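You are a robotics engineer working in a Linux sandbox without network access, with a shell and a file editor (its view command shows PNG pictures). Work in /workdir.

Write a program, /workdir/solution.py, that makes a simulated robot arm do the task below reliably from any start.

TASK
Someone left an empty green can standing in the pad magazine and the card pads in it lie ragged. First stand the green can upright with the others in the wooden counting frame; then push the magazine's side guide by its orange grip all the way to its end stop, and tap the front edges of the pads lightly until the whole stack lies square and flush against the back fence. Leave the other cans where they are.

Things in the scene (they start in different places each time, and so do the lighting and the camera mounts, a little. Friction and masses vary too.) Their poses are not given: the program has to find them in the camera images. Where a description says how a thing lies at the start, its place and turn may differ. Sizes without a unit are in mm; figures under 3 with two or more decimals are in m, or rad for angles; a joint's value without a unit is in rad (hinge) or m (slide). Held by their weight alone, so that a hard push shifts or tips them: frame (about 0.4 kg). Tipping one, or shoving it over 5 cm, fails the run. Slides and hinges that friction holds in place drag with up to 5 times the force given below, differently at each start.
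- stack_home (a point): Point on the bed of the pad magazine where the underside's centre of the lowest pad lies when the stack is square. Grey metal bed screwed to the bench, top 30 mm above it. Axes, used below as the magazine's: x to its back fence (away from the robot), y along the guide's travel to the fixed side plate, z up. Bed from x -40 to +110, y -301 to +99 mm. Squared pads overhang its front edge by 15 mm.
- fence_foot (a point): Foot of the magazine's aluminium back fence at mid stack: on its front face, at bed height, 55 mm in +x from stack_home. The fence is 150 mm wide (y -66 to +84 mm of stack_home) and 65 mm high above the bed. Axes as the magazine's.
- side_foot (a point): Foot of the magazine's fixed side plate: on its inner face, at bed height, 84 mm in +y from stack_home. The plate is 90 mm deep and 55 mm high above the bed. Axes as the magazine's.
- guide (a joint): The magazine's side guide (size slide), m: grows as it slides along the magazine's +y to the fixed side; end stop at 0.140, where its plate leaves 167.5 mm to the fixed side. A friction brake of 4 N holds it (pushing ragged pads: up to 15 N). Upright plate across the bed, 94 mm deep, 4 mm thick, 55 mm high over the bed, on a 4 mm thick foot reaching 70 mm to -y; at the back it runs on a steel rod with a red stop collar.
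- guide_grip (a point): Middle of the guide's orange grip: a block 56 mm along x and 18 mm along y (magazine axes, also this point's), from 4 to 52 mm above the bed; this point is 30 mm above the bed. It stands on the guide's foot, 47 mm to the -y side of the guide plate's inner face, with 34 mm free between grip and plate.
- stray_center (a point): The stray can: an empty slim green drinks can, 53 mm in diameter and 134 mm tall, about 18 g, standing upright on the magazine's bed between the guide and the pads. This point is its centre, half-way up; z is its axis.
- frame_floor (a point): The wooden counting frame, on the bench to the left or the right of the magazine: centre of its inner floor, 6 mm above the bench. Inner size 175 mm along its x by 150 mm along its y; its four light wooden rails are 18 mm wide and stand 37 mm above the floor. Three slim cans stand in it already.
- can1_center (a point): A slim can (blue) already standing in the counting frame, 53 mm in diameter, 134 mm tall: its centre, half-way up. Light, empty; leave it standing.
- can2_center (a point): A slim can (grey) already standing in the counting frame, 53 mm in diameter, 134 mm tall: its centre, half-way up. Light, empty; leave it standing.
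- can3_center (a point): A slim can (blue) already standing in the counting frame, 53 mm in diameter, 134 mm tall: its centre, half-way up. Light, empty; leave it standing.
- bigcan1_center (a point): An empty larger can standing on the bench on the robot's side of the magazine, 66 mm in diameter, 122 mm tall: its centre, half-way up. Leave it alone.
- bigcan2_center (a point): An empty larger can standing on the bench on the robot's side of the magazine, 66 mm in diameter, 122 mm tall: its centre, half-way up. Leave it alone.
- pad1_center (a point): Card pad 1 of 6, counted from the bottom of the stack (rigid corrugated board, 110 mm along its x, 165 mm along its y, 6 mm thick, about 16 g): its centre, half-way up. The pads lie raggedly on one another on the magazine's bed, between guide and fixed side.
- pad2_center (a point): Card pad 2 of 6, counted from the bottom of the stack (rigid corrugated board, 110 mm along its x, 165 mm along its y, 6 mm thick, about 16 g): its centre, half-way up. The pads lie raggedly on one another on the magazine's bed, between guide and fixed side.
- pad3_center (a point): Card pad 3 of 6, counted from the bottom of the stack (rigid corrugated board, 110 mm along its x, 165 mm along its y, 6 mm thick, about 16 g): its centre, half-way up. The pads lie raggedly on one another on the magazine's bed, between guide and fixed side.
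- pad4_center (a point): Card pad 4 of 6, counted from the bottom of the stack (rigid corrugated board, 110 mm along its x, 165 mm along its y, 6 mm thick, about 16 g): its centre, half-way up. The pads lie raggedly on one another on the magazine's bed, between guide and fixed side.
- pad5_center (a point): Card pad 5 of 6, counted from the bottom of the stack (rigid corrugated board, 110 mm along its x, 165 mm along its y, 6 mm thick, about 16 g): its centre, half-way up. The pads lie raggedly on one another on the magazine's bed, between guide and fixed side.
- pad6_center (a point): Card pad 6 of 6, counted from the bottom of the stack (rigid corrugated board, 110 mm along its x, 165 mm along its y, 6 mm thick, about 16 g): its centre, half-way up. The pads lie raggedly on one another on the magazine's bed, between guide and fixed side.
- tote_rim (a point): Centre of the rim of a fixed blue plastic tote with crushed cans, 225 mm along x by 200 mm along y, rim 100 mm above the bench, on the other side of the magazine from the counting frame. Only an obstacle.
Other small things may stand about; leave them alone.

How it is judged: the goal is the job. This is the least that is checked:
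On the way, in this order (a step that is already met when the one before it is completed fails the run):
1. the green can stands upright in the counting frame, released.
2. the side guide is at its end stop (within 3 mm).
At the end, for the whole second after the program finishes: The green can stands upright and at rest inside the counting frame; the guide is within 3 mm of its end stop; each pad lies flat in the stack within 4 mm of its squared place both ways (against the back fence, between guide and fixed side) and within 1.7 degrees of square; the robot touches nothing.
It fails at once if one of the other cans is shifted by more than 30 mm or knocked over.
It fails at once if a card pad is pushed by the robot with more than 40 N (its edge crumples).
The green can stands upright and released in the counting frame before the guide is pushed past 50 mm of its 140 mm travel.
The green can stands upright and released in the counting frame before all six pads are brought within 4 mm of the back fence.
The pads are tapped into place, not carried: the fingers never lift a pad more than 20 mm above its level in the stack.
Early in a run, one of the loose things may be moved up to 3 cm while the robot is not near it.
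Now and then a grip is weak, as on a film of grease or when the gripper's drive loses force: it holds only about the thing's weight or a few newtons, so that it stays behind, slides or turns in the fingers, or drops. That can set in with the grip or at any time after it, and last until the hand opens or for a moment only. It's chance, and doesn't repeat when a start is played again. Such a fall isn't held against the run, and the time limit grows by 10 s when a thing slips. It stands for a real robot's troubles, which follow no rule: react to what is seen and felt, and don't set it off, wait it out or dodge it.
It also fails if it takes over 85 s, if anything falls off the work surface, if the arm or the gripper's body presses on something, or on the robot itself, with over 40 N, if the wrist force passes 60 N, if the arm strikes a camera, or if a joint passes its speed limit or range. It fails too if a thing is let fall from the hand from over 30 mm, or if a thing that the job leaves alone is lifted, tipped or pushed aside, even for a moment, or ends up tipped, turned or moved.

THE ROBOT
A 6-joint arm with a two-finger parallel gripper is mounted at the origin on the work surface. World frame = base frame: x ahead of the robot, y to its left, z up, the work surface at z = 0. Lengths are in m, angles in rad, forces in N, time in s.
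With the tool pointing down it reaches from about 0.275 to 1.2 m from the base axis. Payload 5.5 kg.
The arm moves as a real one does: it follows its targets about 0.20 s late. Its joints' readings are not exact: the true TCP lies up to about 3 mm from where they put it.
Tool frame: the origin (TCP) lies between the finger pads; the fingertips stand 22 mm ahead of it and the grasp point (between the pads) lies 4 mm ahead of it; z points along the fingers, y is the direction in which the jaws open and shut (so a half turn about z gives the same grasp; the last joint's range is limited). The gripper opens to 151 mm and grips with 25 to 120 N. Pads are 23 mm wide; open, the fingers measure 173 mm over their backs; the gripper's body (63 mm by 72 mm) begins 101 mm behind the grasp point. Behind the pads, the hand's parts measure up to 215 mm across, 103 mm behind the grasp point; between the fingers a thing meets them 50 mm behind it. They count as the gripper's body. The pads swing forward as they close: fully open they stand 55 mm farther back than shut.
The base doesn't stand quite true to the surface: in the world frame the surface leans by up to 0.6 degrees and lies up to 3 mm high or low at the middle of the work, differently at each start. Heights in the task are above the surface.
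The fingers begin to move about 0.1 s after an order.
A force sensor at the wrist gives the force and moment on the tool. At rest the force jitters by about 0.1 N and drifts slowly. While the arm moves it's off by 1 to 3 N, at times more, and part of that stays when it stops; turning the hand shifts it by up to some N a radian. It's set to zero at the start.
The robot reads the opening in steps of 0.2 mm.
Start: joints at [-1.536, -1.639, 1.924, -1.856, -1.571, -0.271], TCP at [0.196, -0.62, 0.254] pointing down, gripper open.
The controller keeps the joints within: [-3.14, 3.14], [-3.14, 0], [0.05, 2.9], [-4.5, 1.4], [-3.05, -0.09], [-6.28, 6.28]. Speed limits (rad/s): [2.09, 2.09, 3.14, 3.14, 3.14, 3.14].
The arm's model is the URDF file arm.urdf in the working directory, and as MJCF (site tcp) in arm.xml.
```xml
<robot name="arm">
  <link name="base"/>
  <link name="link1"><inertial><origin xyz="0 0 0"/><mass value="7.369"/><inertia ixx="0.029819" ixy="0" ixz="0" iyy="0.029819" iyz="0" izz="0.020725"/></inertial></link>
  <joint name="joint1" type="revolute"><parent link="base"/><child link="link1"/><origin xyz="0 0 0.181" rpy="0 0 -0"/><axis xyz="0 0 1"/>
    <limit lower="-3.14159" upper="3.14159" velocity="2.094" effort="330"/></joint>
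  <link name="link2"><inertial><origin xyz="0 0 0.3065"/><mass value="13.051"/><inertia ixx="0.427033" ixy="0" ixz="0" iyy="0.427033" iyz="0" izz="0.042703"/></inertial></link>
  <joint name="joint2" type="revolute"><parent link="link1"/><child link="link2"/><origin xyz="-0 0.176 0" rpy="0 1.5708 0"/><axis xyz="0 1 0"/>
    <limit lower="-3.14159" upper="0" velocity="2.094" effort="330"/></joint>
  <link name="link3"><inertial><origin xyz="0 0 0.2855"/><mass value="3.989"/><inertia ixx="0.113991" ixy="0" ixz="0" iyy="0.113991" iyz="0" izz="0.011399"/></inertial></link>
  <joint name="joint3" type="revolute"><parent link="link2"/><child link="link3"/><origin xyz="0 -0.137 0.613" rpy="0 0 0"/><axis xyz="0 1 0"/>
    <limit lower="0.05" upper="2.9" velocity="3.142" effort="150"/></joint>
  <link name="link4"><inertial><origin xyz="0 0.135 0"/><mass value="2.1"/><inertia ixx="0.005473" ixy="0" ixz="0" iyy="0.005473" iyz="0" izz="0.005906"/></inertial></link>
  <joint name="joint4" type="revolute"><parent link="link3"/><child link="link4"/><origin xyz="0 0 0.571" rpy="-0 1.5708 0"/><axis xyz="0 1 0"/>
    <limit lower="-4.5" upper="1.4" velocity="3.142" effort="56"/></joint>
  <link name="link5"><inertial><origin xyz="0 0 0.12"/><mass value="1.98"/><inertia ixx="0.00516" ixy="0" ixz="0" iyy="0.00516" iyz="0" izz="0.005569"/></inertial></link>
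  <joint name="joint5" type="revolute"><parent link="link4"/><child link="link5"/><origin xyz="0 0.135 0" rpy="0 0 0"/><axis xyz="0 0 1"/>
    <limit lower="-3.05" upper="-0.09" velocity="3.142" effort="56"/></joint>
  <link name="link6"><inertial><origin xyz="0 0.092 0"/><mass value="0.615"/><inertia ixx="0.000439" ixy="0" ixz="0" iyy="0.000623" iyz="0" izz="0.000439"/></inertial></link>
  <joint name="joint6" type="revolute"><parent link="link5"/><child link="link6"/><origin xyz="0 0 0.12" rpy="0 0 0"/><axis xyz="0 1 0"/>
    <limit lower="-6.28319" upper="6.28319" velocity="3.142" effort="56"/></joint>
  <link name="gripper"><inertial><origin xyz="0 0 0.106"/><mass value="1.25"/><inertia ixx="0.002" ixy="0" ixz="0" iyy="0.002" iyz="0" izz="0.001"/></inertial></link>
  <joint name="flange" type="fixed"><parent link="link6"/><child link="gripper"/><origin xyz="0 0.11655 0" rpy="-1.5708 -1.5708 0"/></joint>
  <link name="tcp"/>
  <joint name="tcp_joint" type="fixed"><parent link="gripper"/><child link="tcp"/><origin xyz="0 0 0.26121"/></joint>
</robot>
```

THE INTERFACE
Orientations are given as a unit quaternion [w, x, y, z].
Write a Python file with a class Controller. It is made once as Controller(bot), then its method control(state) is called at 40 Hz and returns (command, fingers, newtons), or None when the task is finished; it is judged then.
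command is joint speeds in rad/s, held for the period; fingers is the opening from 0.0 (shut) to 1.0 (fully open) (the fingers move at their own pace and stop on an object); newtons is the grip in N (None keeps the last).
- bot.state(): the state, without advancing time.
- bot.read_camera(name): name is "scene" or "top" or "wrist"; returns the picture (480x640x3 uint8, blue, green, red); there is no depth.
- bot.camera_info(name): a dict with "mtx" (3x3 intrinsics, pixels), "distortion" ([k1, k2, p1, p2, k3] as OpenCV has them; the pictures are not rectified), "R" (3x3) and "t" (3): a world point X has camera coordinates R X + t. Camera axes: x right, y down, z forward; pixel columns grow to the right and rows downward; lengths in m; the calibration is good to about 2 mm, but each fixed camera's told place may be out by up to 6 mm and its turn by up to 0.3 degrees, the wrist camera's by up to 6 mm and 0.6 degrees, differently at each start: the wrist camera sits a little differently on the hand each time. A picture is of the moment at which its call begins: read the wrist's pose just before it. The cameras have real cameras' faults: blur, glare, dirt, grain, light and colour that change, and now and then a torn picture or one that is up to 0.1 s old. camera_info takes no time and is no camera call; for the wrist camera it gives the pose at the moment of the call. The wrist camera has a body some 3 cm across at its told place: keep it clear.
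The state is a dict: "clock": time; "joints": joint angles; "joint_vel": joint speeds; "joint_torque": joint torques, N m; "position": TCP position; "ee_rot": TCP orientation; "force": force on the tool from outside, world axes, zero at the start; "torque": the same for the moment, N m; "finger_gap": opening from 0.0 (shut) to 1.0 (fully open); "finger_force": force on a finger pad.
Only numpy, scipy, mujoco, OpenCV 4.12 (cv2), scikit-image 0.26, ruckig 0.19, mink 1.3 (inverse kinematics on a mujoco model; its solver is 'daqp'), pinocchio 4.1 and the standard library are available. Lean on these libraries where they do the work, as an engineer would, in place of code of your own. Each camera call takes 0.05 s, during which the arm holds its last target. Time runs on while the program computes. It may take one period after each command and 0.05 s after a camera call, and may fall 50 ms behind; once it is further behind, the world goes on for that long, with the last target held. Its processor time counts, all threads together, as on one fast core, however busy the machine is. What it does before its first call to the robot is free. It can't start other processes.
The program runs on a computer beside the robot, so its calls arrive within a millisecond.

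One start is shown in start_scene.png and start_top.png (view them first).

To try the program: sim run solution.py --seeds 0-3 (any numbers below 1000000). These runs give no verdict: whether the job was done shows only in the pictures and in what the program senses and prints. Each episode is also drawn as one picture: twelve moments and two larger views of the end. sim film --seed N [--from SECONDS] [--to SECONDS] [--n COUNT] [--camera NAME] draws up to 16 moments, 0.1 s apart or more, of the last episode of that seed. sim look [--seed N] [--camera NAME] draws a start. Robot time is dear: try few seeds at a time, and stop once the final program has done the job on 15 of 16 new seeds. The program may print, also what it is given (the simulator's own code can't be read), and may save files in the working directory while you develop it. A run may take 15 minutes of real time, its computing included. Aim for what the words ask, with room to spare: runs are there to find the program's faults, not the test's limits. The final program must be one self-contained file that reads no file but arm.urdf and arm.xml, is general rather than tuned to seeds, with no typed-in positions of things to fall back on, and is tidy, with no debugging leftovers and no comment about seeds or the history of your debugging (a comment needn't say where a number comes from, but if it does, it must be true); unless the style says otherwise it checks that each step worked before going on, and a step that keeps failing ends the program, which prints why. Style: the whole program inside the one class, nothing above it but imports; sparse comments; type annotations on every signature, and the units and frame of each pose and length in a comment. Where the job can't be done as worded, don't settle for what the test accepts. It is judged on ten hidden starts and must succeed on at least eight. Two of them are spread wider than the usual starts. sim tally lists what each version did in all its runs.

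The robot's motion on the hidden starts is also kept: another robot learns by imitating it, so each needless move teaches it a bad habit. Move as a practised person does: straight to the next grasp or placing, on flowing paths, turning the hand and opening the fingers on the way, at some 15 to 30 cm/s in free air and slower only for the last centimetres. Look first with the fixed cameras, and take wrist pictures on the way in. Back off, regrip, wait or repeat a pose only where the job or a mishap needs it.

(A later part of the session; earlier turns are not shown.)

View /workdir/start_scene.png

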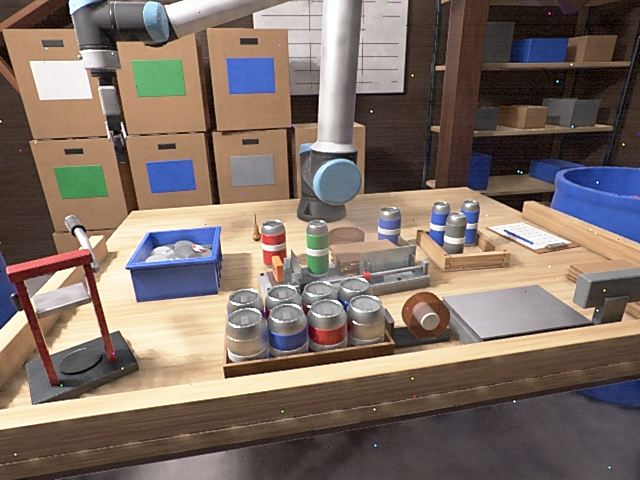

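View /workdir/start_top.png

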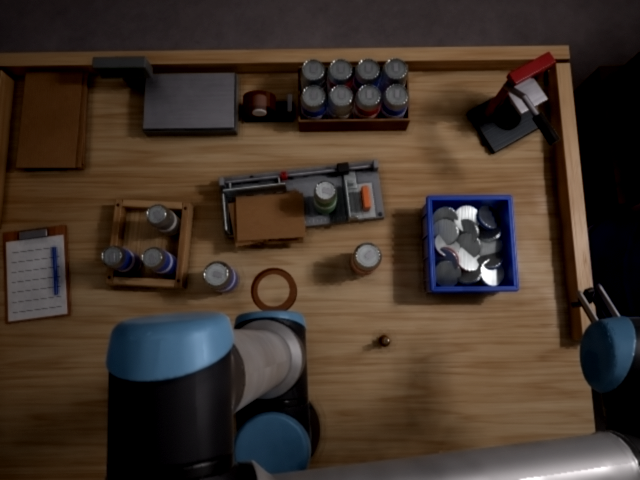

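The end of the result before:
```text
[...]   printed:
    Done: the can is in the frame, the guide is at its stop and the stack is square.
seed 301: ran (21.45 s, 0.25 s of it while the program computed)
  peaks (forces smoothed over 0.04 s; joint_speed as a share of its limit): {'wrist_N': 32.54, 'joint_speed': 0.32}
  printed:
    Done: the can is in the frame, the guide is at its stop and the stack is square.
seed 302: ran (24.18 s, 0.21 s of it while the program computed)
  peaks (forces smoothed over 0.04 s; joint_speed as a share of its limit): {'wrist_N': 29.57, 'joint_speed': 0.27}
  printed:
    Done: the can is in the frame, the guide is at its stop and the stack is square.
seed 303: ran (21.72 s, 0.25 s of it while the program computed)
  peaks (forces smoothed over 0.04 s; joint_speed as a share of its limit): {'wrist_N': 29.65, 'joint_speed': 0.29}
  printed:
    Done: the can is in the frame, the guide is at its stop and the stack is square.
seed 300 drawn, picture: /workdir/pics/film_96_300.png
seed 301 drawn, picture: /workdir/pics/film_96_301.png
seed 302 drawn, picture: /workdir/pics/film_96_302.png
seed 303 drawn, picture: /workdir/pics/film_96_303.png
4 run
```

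```bash
cd /workdir && cat > ends.py <<'E'
import sys,glob,cv2,numpy as np
rows=[]
for s in sys.argv[1:]:
    f=sorted(glob.glob(f'pics/film_*_{s}.png'),key=lambda p:int(p.split('_')[1]))[-1]
    im=cv2.imread(f)[675:]; cv2.putText(im,s,(10,50),0,1,(0,0,255),2); rows.append(im)
cv2.imwrite('m.png',np.vstack(rows))
E
python ends.py 300 301 302 303
```

View /workdir/m.png

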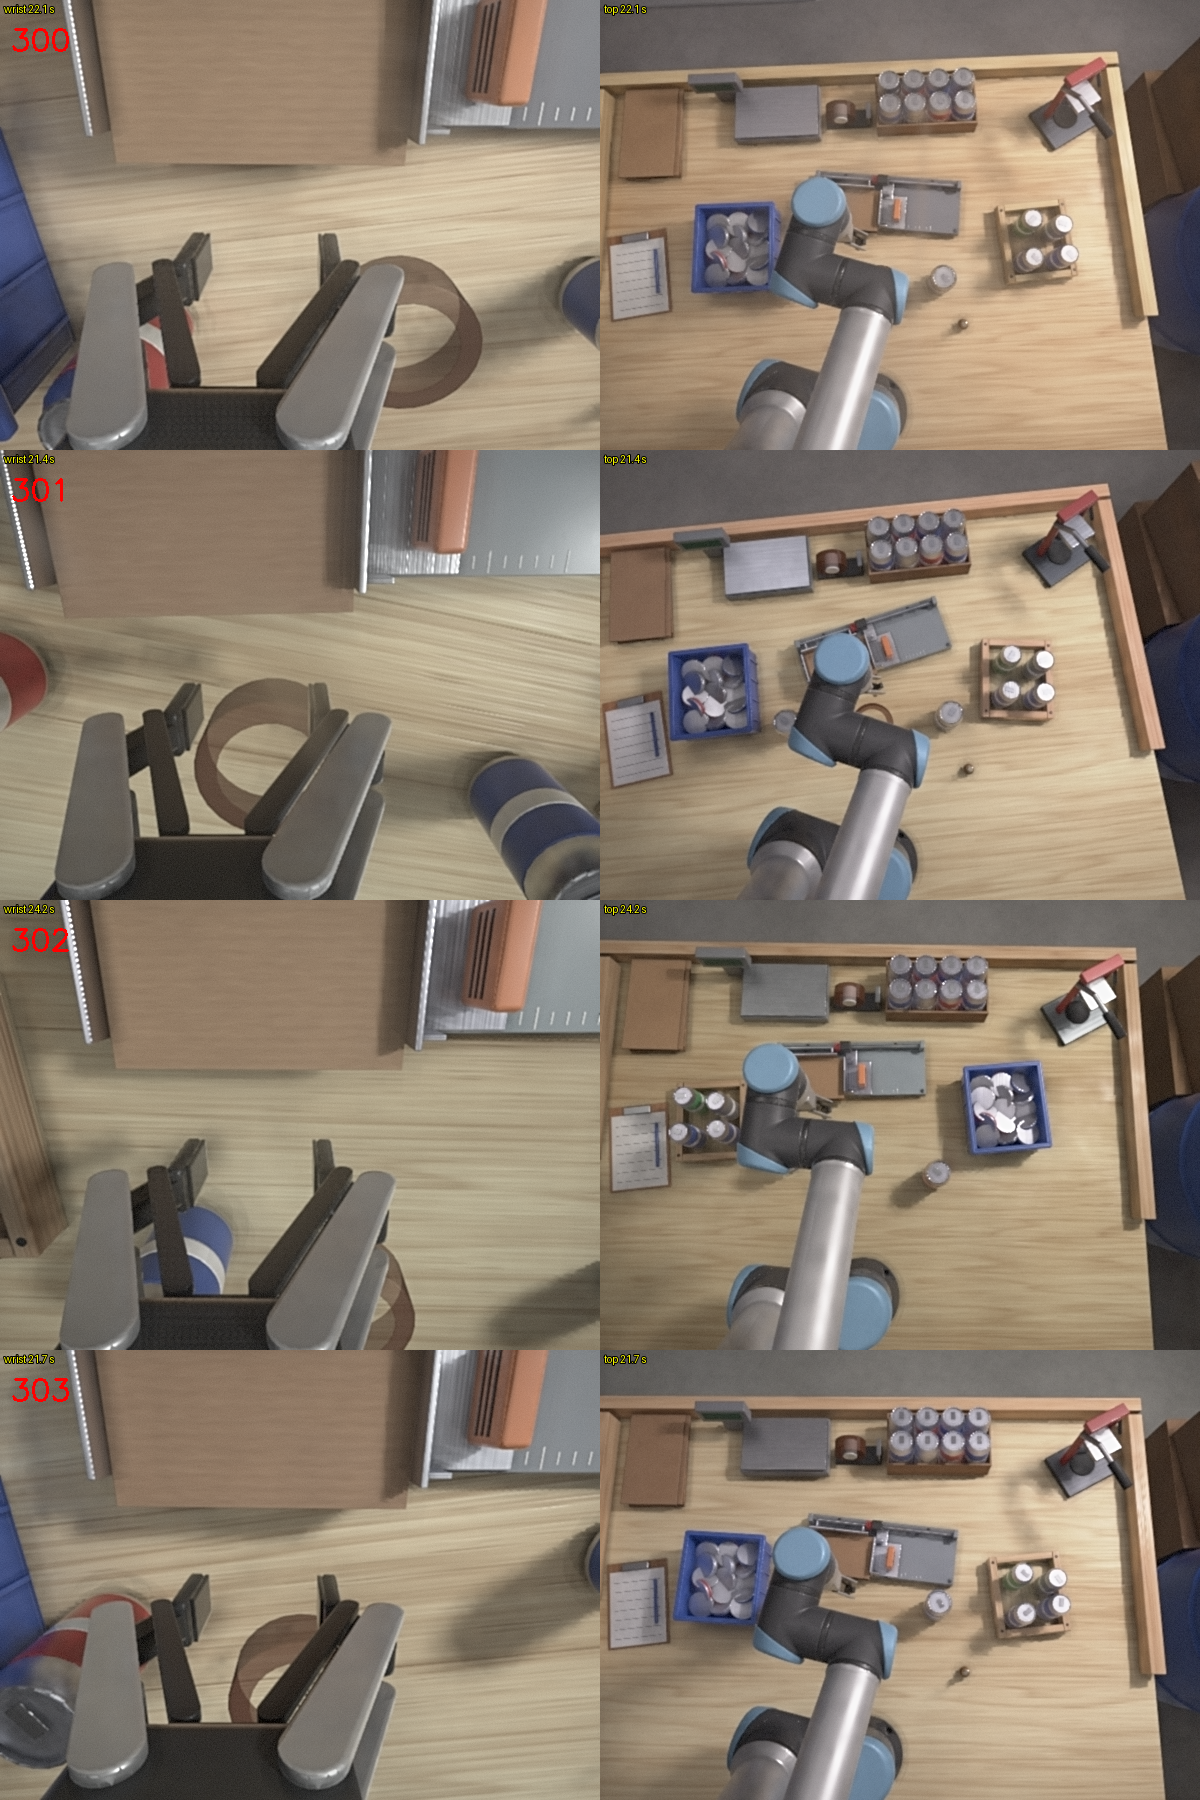

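```bash
cd /workdir && sim run solution.py --seeds 304-307 | grep -v drawn; python ends.py 304 305 306 307
```

View /workdir/m.png

```text
seed 304: ran (25.3 s, 0.28 s of it while the program computed)
  peaks (forces smoothed over 0.04 s; joint_speed as a share of its limit): {'wrist_N': 31.3, 'joint_speed': 0.32}
  printed:
    Done: the can is in the frame, the guide is at its stop and the stack is square.
seed 305: ran (22.28 s, 0.43 s of it while the program computed)
  peaks (forces smoothed over 0.04 s; joint_speed as a share of its limit): {'wrist_N': 26.25, 'joint_speed': 0.28}
  printed:
    Done: the can is in the frame, the guide is at its stop and the stack is square.
seed 306: ran (21.98 s, 0.18 s of it while the program computed)
  peaks (forces smoothed over 0.04 s; joint_speed as a share of its limit): {'wrist_N': 30.75, 'joint_speed': 0.31}
  printed:
    Done: the can is in the frame, the guide is at its stop and the stack is square.
seed 307: ran (22.01 s, 0.28 s of it while the program computed)
  peaks (forces smoothed over 0.04 s; joint_speed as a share of its limit): {'wrist_N': 26.99, 'joint_speed': 0.29}
  printed:
    Done: the can is in the frame, the guide is at its stop and the stack is square.
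4 run
```

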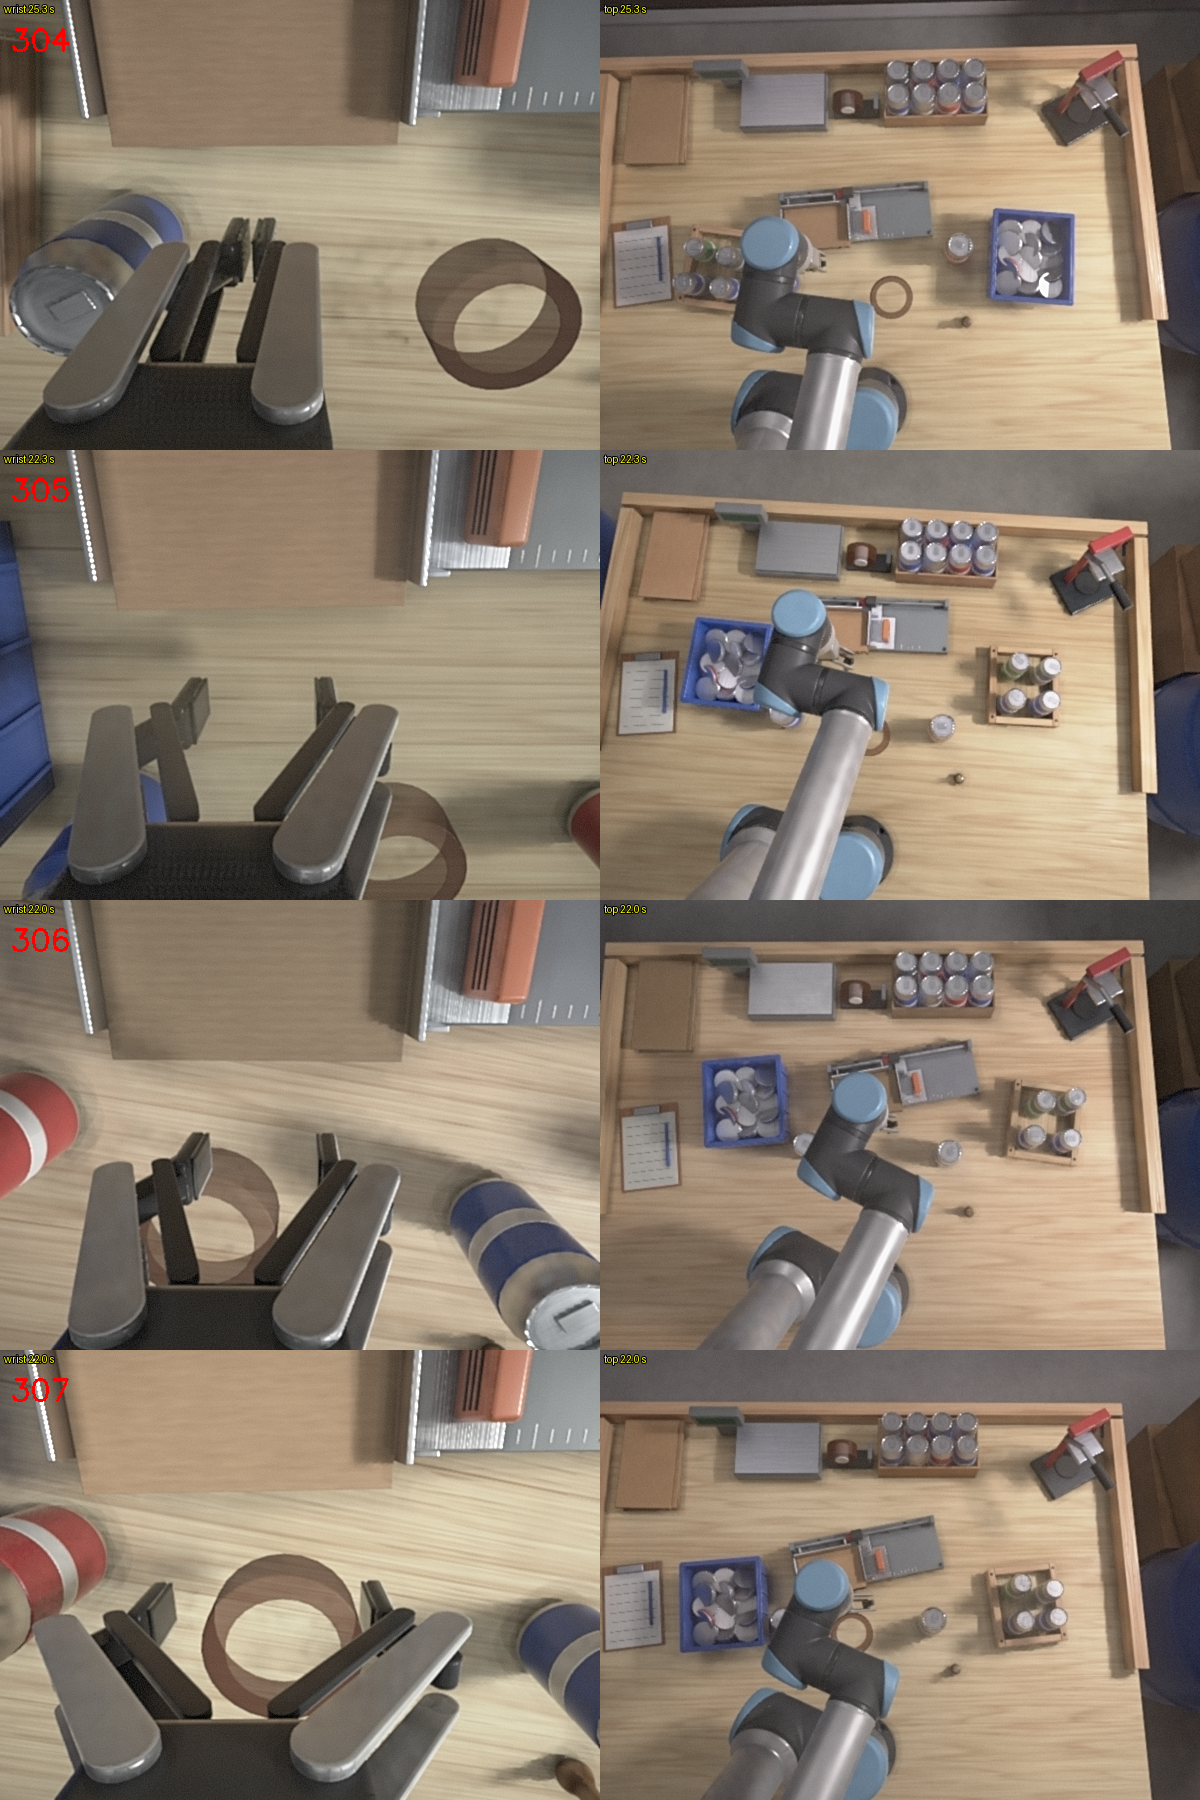

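```bash
cd /workdir && sim run solution.py --seeds 308-311 | grep -v drawn; python ends.py 308 309 310 311
```

View /workdir/m.png

```text
seed 308: ran (23.49 s, 0.32 s of it while the program computed)
  peaks (forces smoothed over 0.04 s; joint_speed as a share of its limit): {'wrist_N': 25.85, 'joint_speed': 0.3}
  printed:
    Done: the can is in the frame, the guide is at its stop and the stack is square.
seed 309: ran (25.2 s, 0.3 s of it while the program computed)
  peaks (forces smoothed over 0.04 s; joint_speed as a share of its limit): {'wrist_N': 26.93, 'joint_speed': 0.28}
  printed:
    Done: the can is in the frame, the guide is at its stop and the stack is square.
seed 310: ran (23.37 s, 0.35 s of it while the program computed)
  peaks (forces smoothed over 0.04 s; joint_speed as a share of its limit): {'wrist_N': 30.97, 'joint_speed': 0.27}
  printed:
    Done: the can is in the frame, the guide is at its stop and the stack is square.
seed 311: ran (23.63 s, 0.18 s of it while the program computed)
  peaks (forces smoothed over 0.04 s; joint_speed as a share of its limit): {'wrist_N': 32.11, 'joint_speed': 0.27}
  printed:
    Done: the can is in the frame, the guide is at its stop and the stack is square.
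4 run
```

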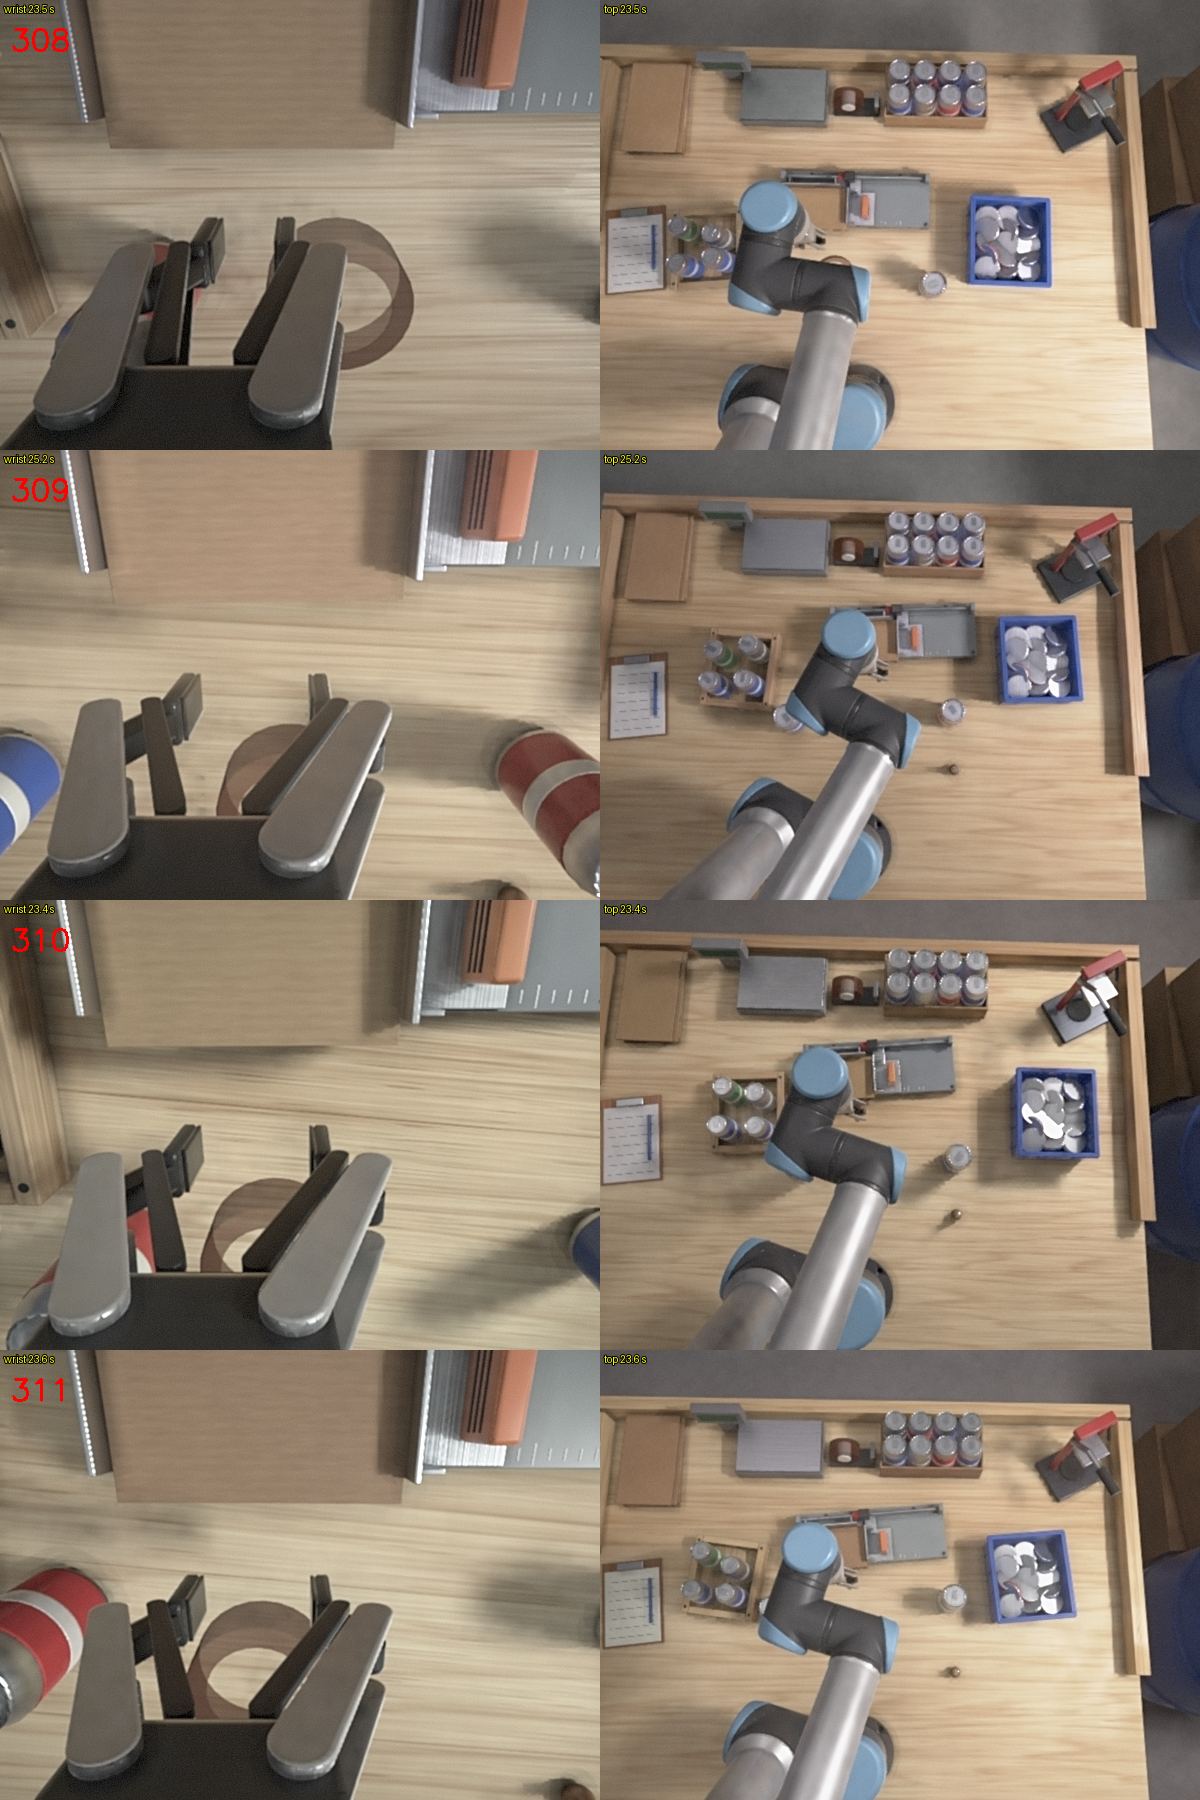

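```bash
cd /workdir && sim run solution.py --seeds 312-315 | grep -v drawn; python ends.py 312 313 314 315; sim tally
```

View /workdir/m.png

```text
seed 312: ran (20.93 s, 0.21 s of it while the program computed)
  peaks (forces smoothed over 0.04 s; joint_speed as a share of its limit): {'wrist_N': 36.14, 'joint_speed': 0.3}
  printed:
    Done: the can is in the frame, the guide is at its stop and the stack is square.
seed 313: ran (25.37 s, 0.57 s of it while the program computed)
  peaks (forces smoothed over 0.04 s; joint_speed as a share of its limit): {'wrist_N': 25.21, 'joint_speed': 0.27}
  printed:
    Done: the can is in the frame, the guide is at its stop and the stack is square.
seed 314: ran (23.51 s, 0.31 s of it while the program computed)
  peaks (forces smoothed over 0.04 s; joint_speed as a share of its limit): {'wrist_N': 32.46, 'joint_speed': 0.3}
  printed:
    Done: the can is in the frame, the guide is at its stop and the stack is square.
seed 315: ran (23.03 s, 0.23 s of it while the program computed)
  peaks (forces smoothed over 0.04 s; joint_speed as a share of its limit): {'wrist_N': 27.39, 'joint_speed': 0.31}
  printed:
    Done: the can is in the frame, the guide is at its stop and the stack is square.
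4 run
version 1, probe0.py: 1 runs, on seeds 0; peak wrist force 0 N, highest fall 0 mm, largest shift of a thing to be left alone 0 mm
version 2, probe1.py: 1 runs, on seeds 0; peak wrist force 2 N, highest fall 0 mm, largest shift of a thing to be left alone 0 mm
version 3, probe0.py: 64 runs, on seeds 0-63; peak wrist force 0 N, highest fall 0 mm, largest shift of a thing to be left alone 0 mm
version 4, dev.py: 2 runs, on seeds 0,5; peak wrist force 61 N, highest fall 0 mm, largest shift of a thing to be left alone 2 mm
version 5, dev.py: 4 runs, on seeds 1,5,8,11; peak wrist force 57 N, highest fall 0 mm, largest shift of a thing to be left alone 0 mm
version 6, dev.py: 4 runs, on seeds 5,26,37,52; peak wrist force 32 N, highest fall 0 mm, largest shift of a thing to be left alone 0 mm
version 7, dev.py: 3 runs, on seeds 5,12,37; peak wrist force 30 N, highest fall 0 mm, largest shift of a thing to be left alone 0 mm
version 8, dev.py: 2 runs, on seeds 100-101; peak wrist force 63 N, highest fall 95 mm, largest shift of a thing to be left alone 2 mm
version 9, dev.py: 3 runs, on seeds 101-103; peak wrist force 34 N, highest fall 98 mm, largest shift of a thing to be left alone 3 mm
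version 10, dev.py: 8 runs, on seeds 200-207; peak wrist force 34 N, highest fall 0 mm, largest shift of a thing to be left alone 0 mm
version 11, solution.py as it stands: 16 runs, on seeds 300-315; peak wrist force 36 N, highest fall 12 mm, largest shift of a thing to be left alone 0 mm
```

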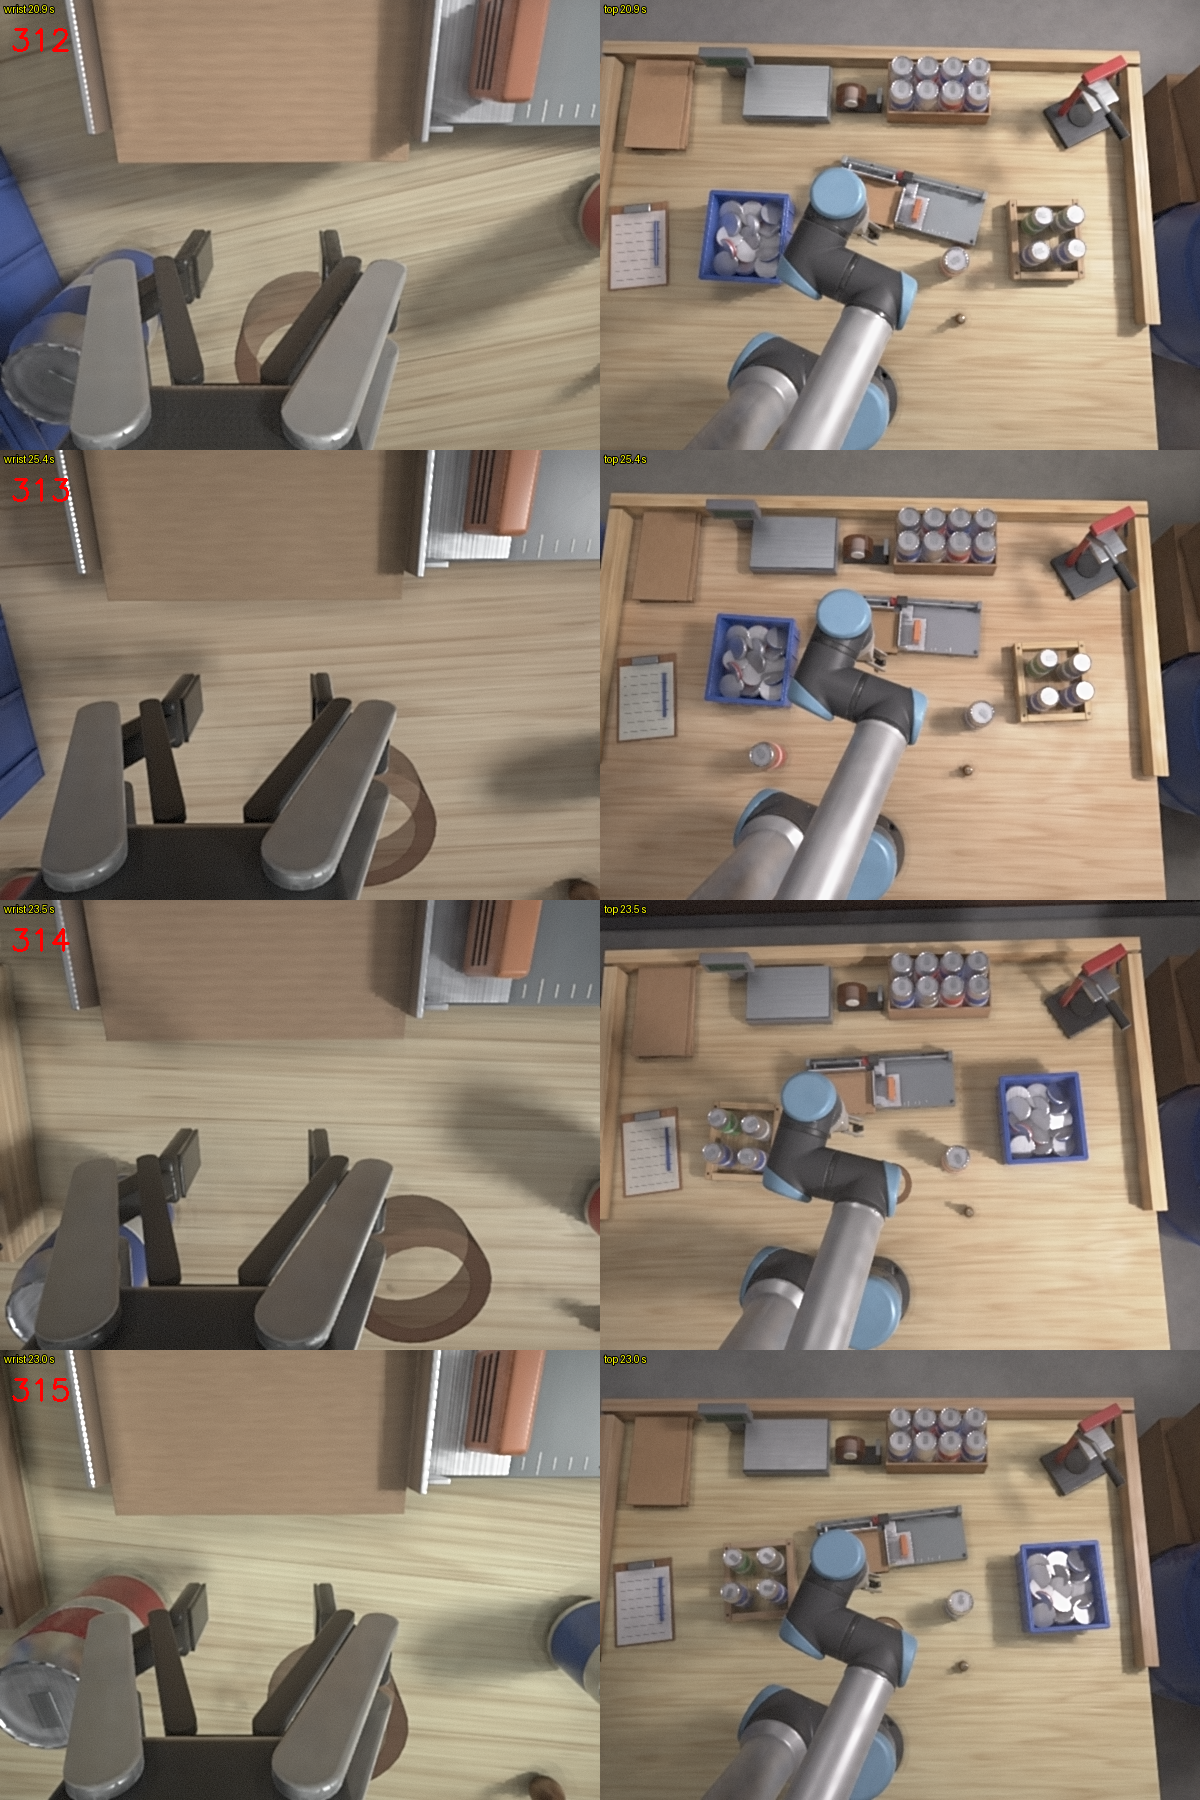

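```bash
cd /workdir && python - <<'E'
import glob,cv2,numpy as np
rows=[]
for s in (313,304,309):
    f=sorted(glob.glob(f'pics/film_*_{s}.png'))[-1]
    im=cv2.imread(f)[:450]; cv2.putText(im,str(s),(10,50),0,1,(0,0,255),2); rows.append(im)
cv2.imwrite('m.png',np.vstack(rows))
E
sim film --seed 313 --from 4 --to 14 --n 16 --camera wrist
```

View /workdir/m.png

```text
picture: /workdir/pics/part_4_313.png
```

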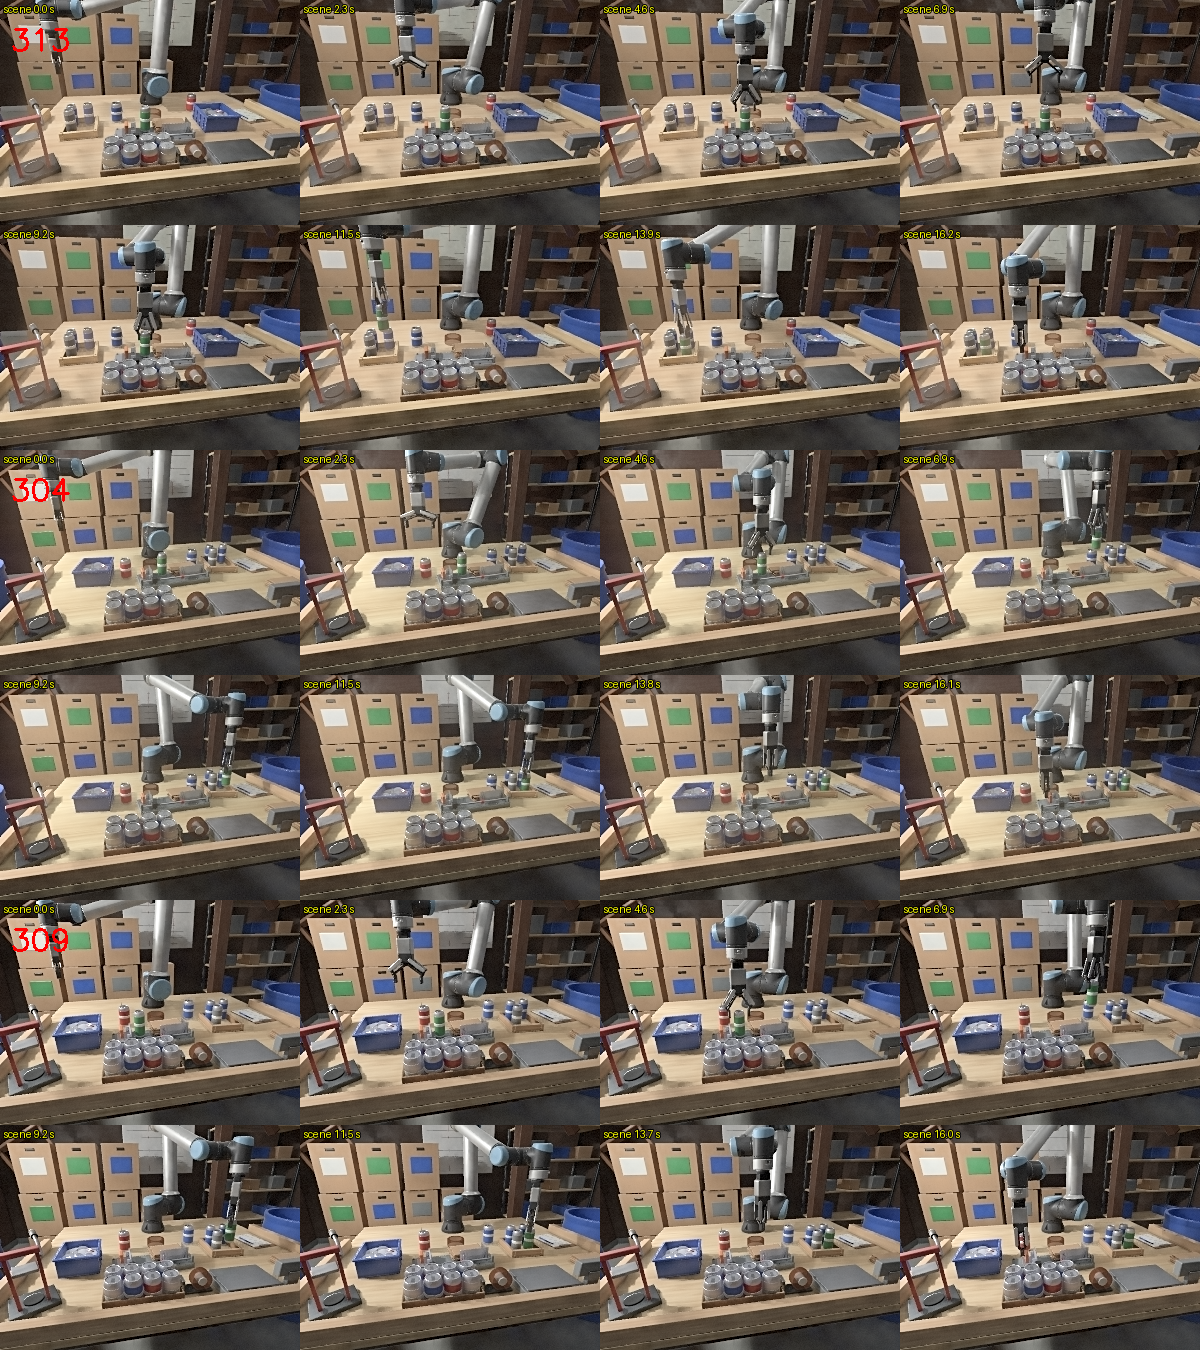

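```bash
cd /workdir && sim film --seed 313 --from 5.2 --to 6.7 --n 16 --camera scene
```

View /workdir/pics/part_4_313.png

```text
picture: /workdir/pics/part_5_313.png
```

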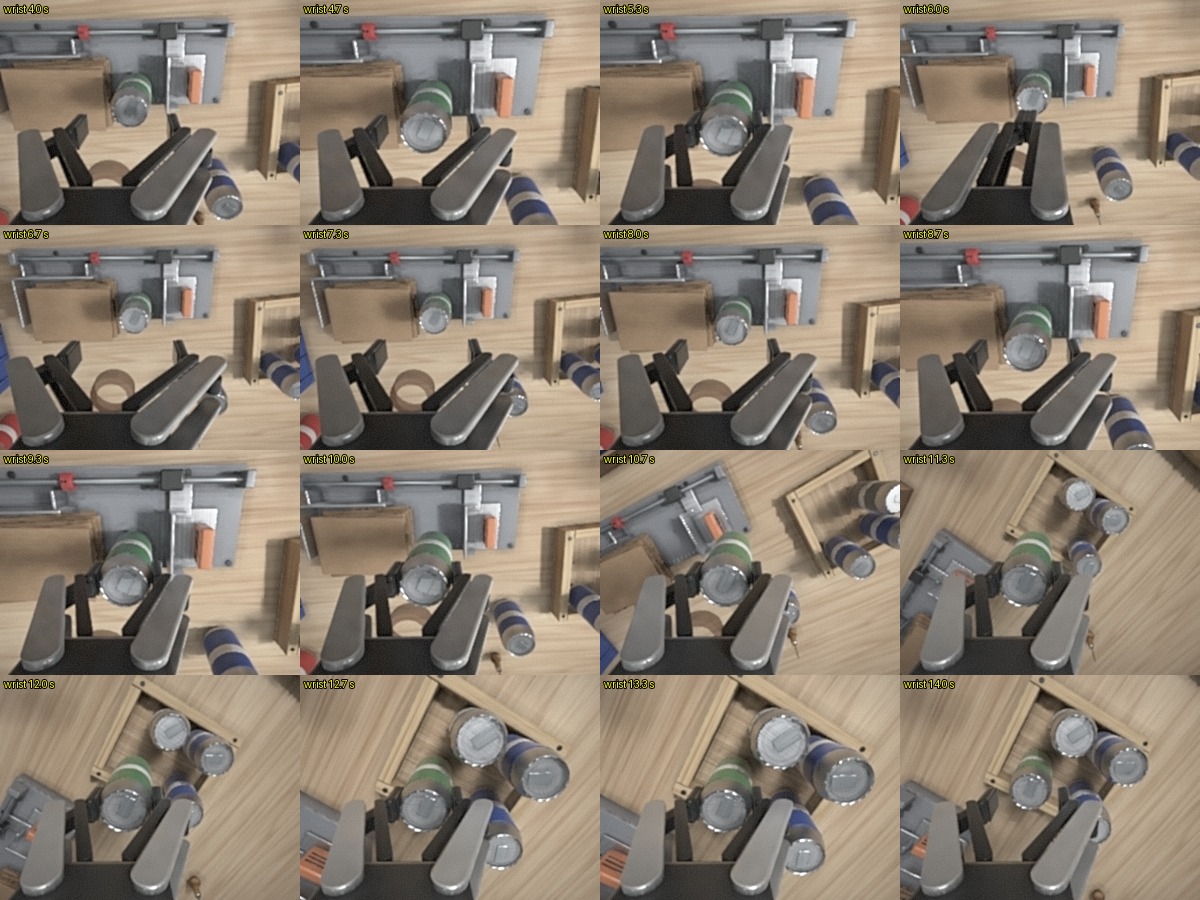

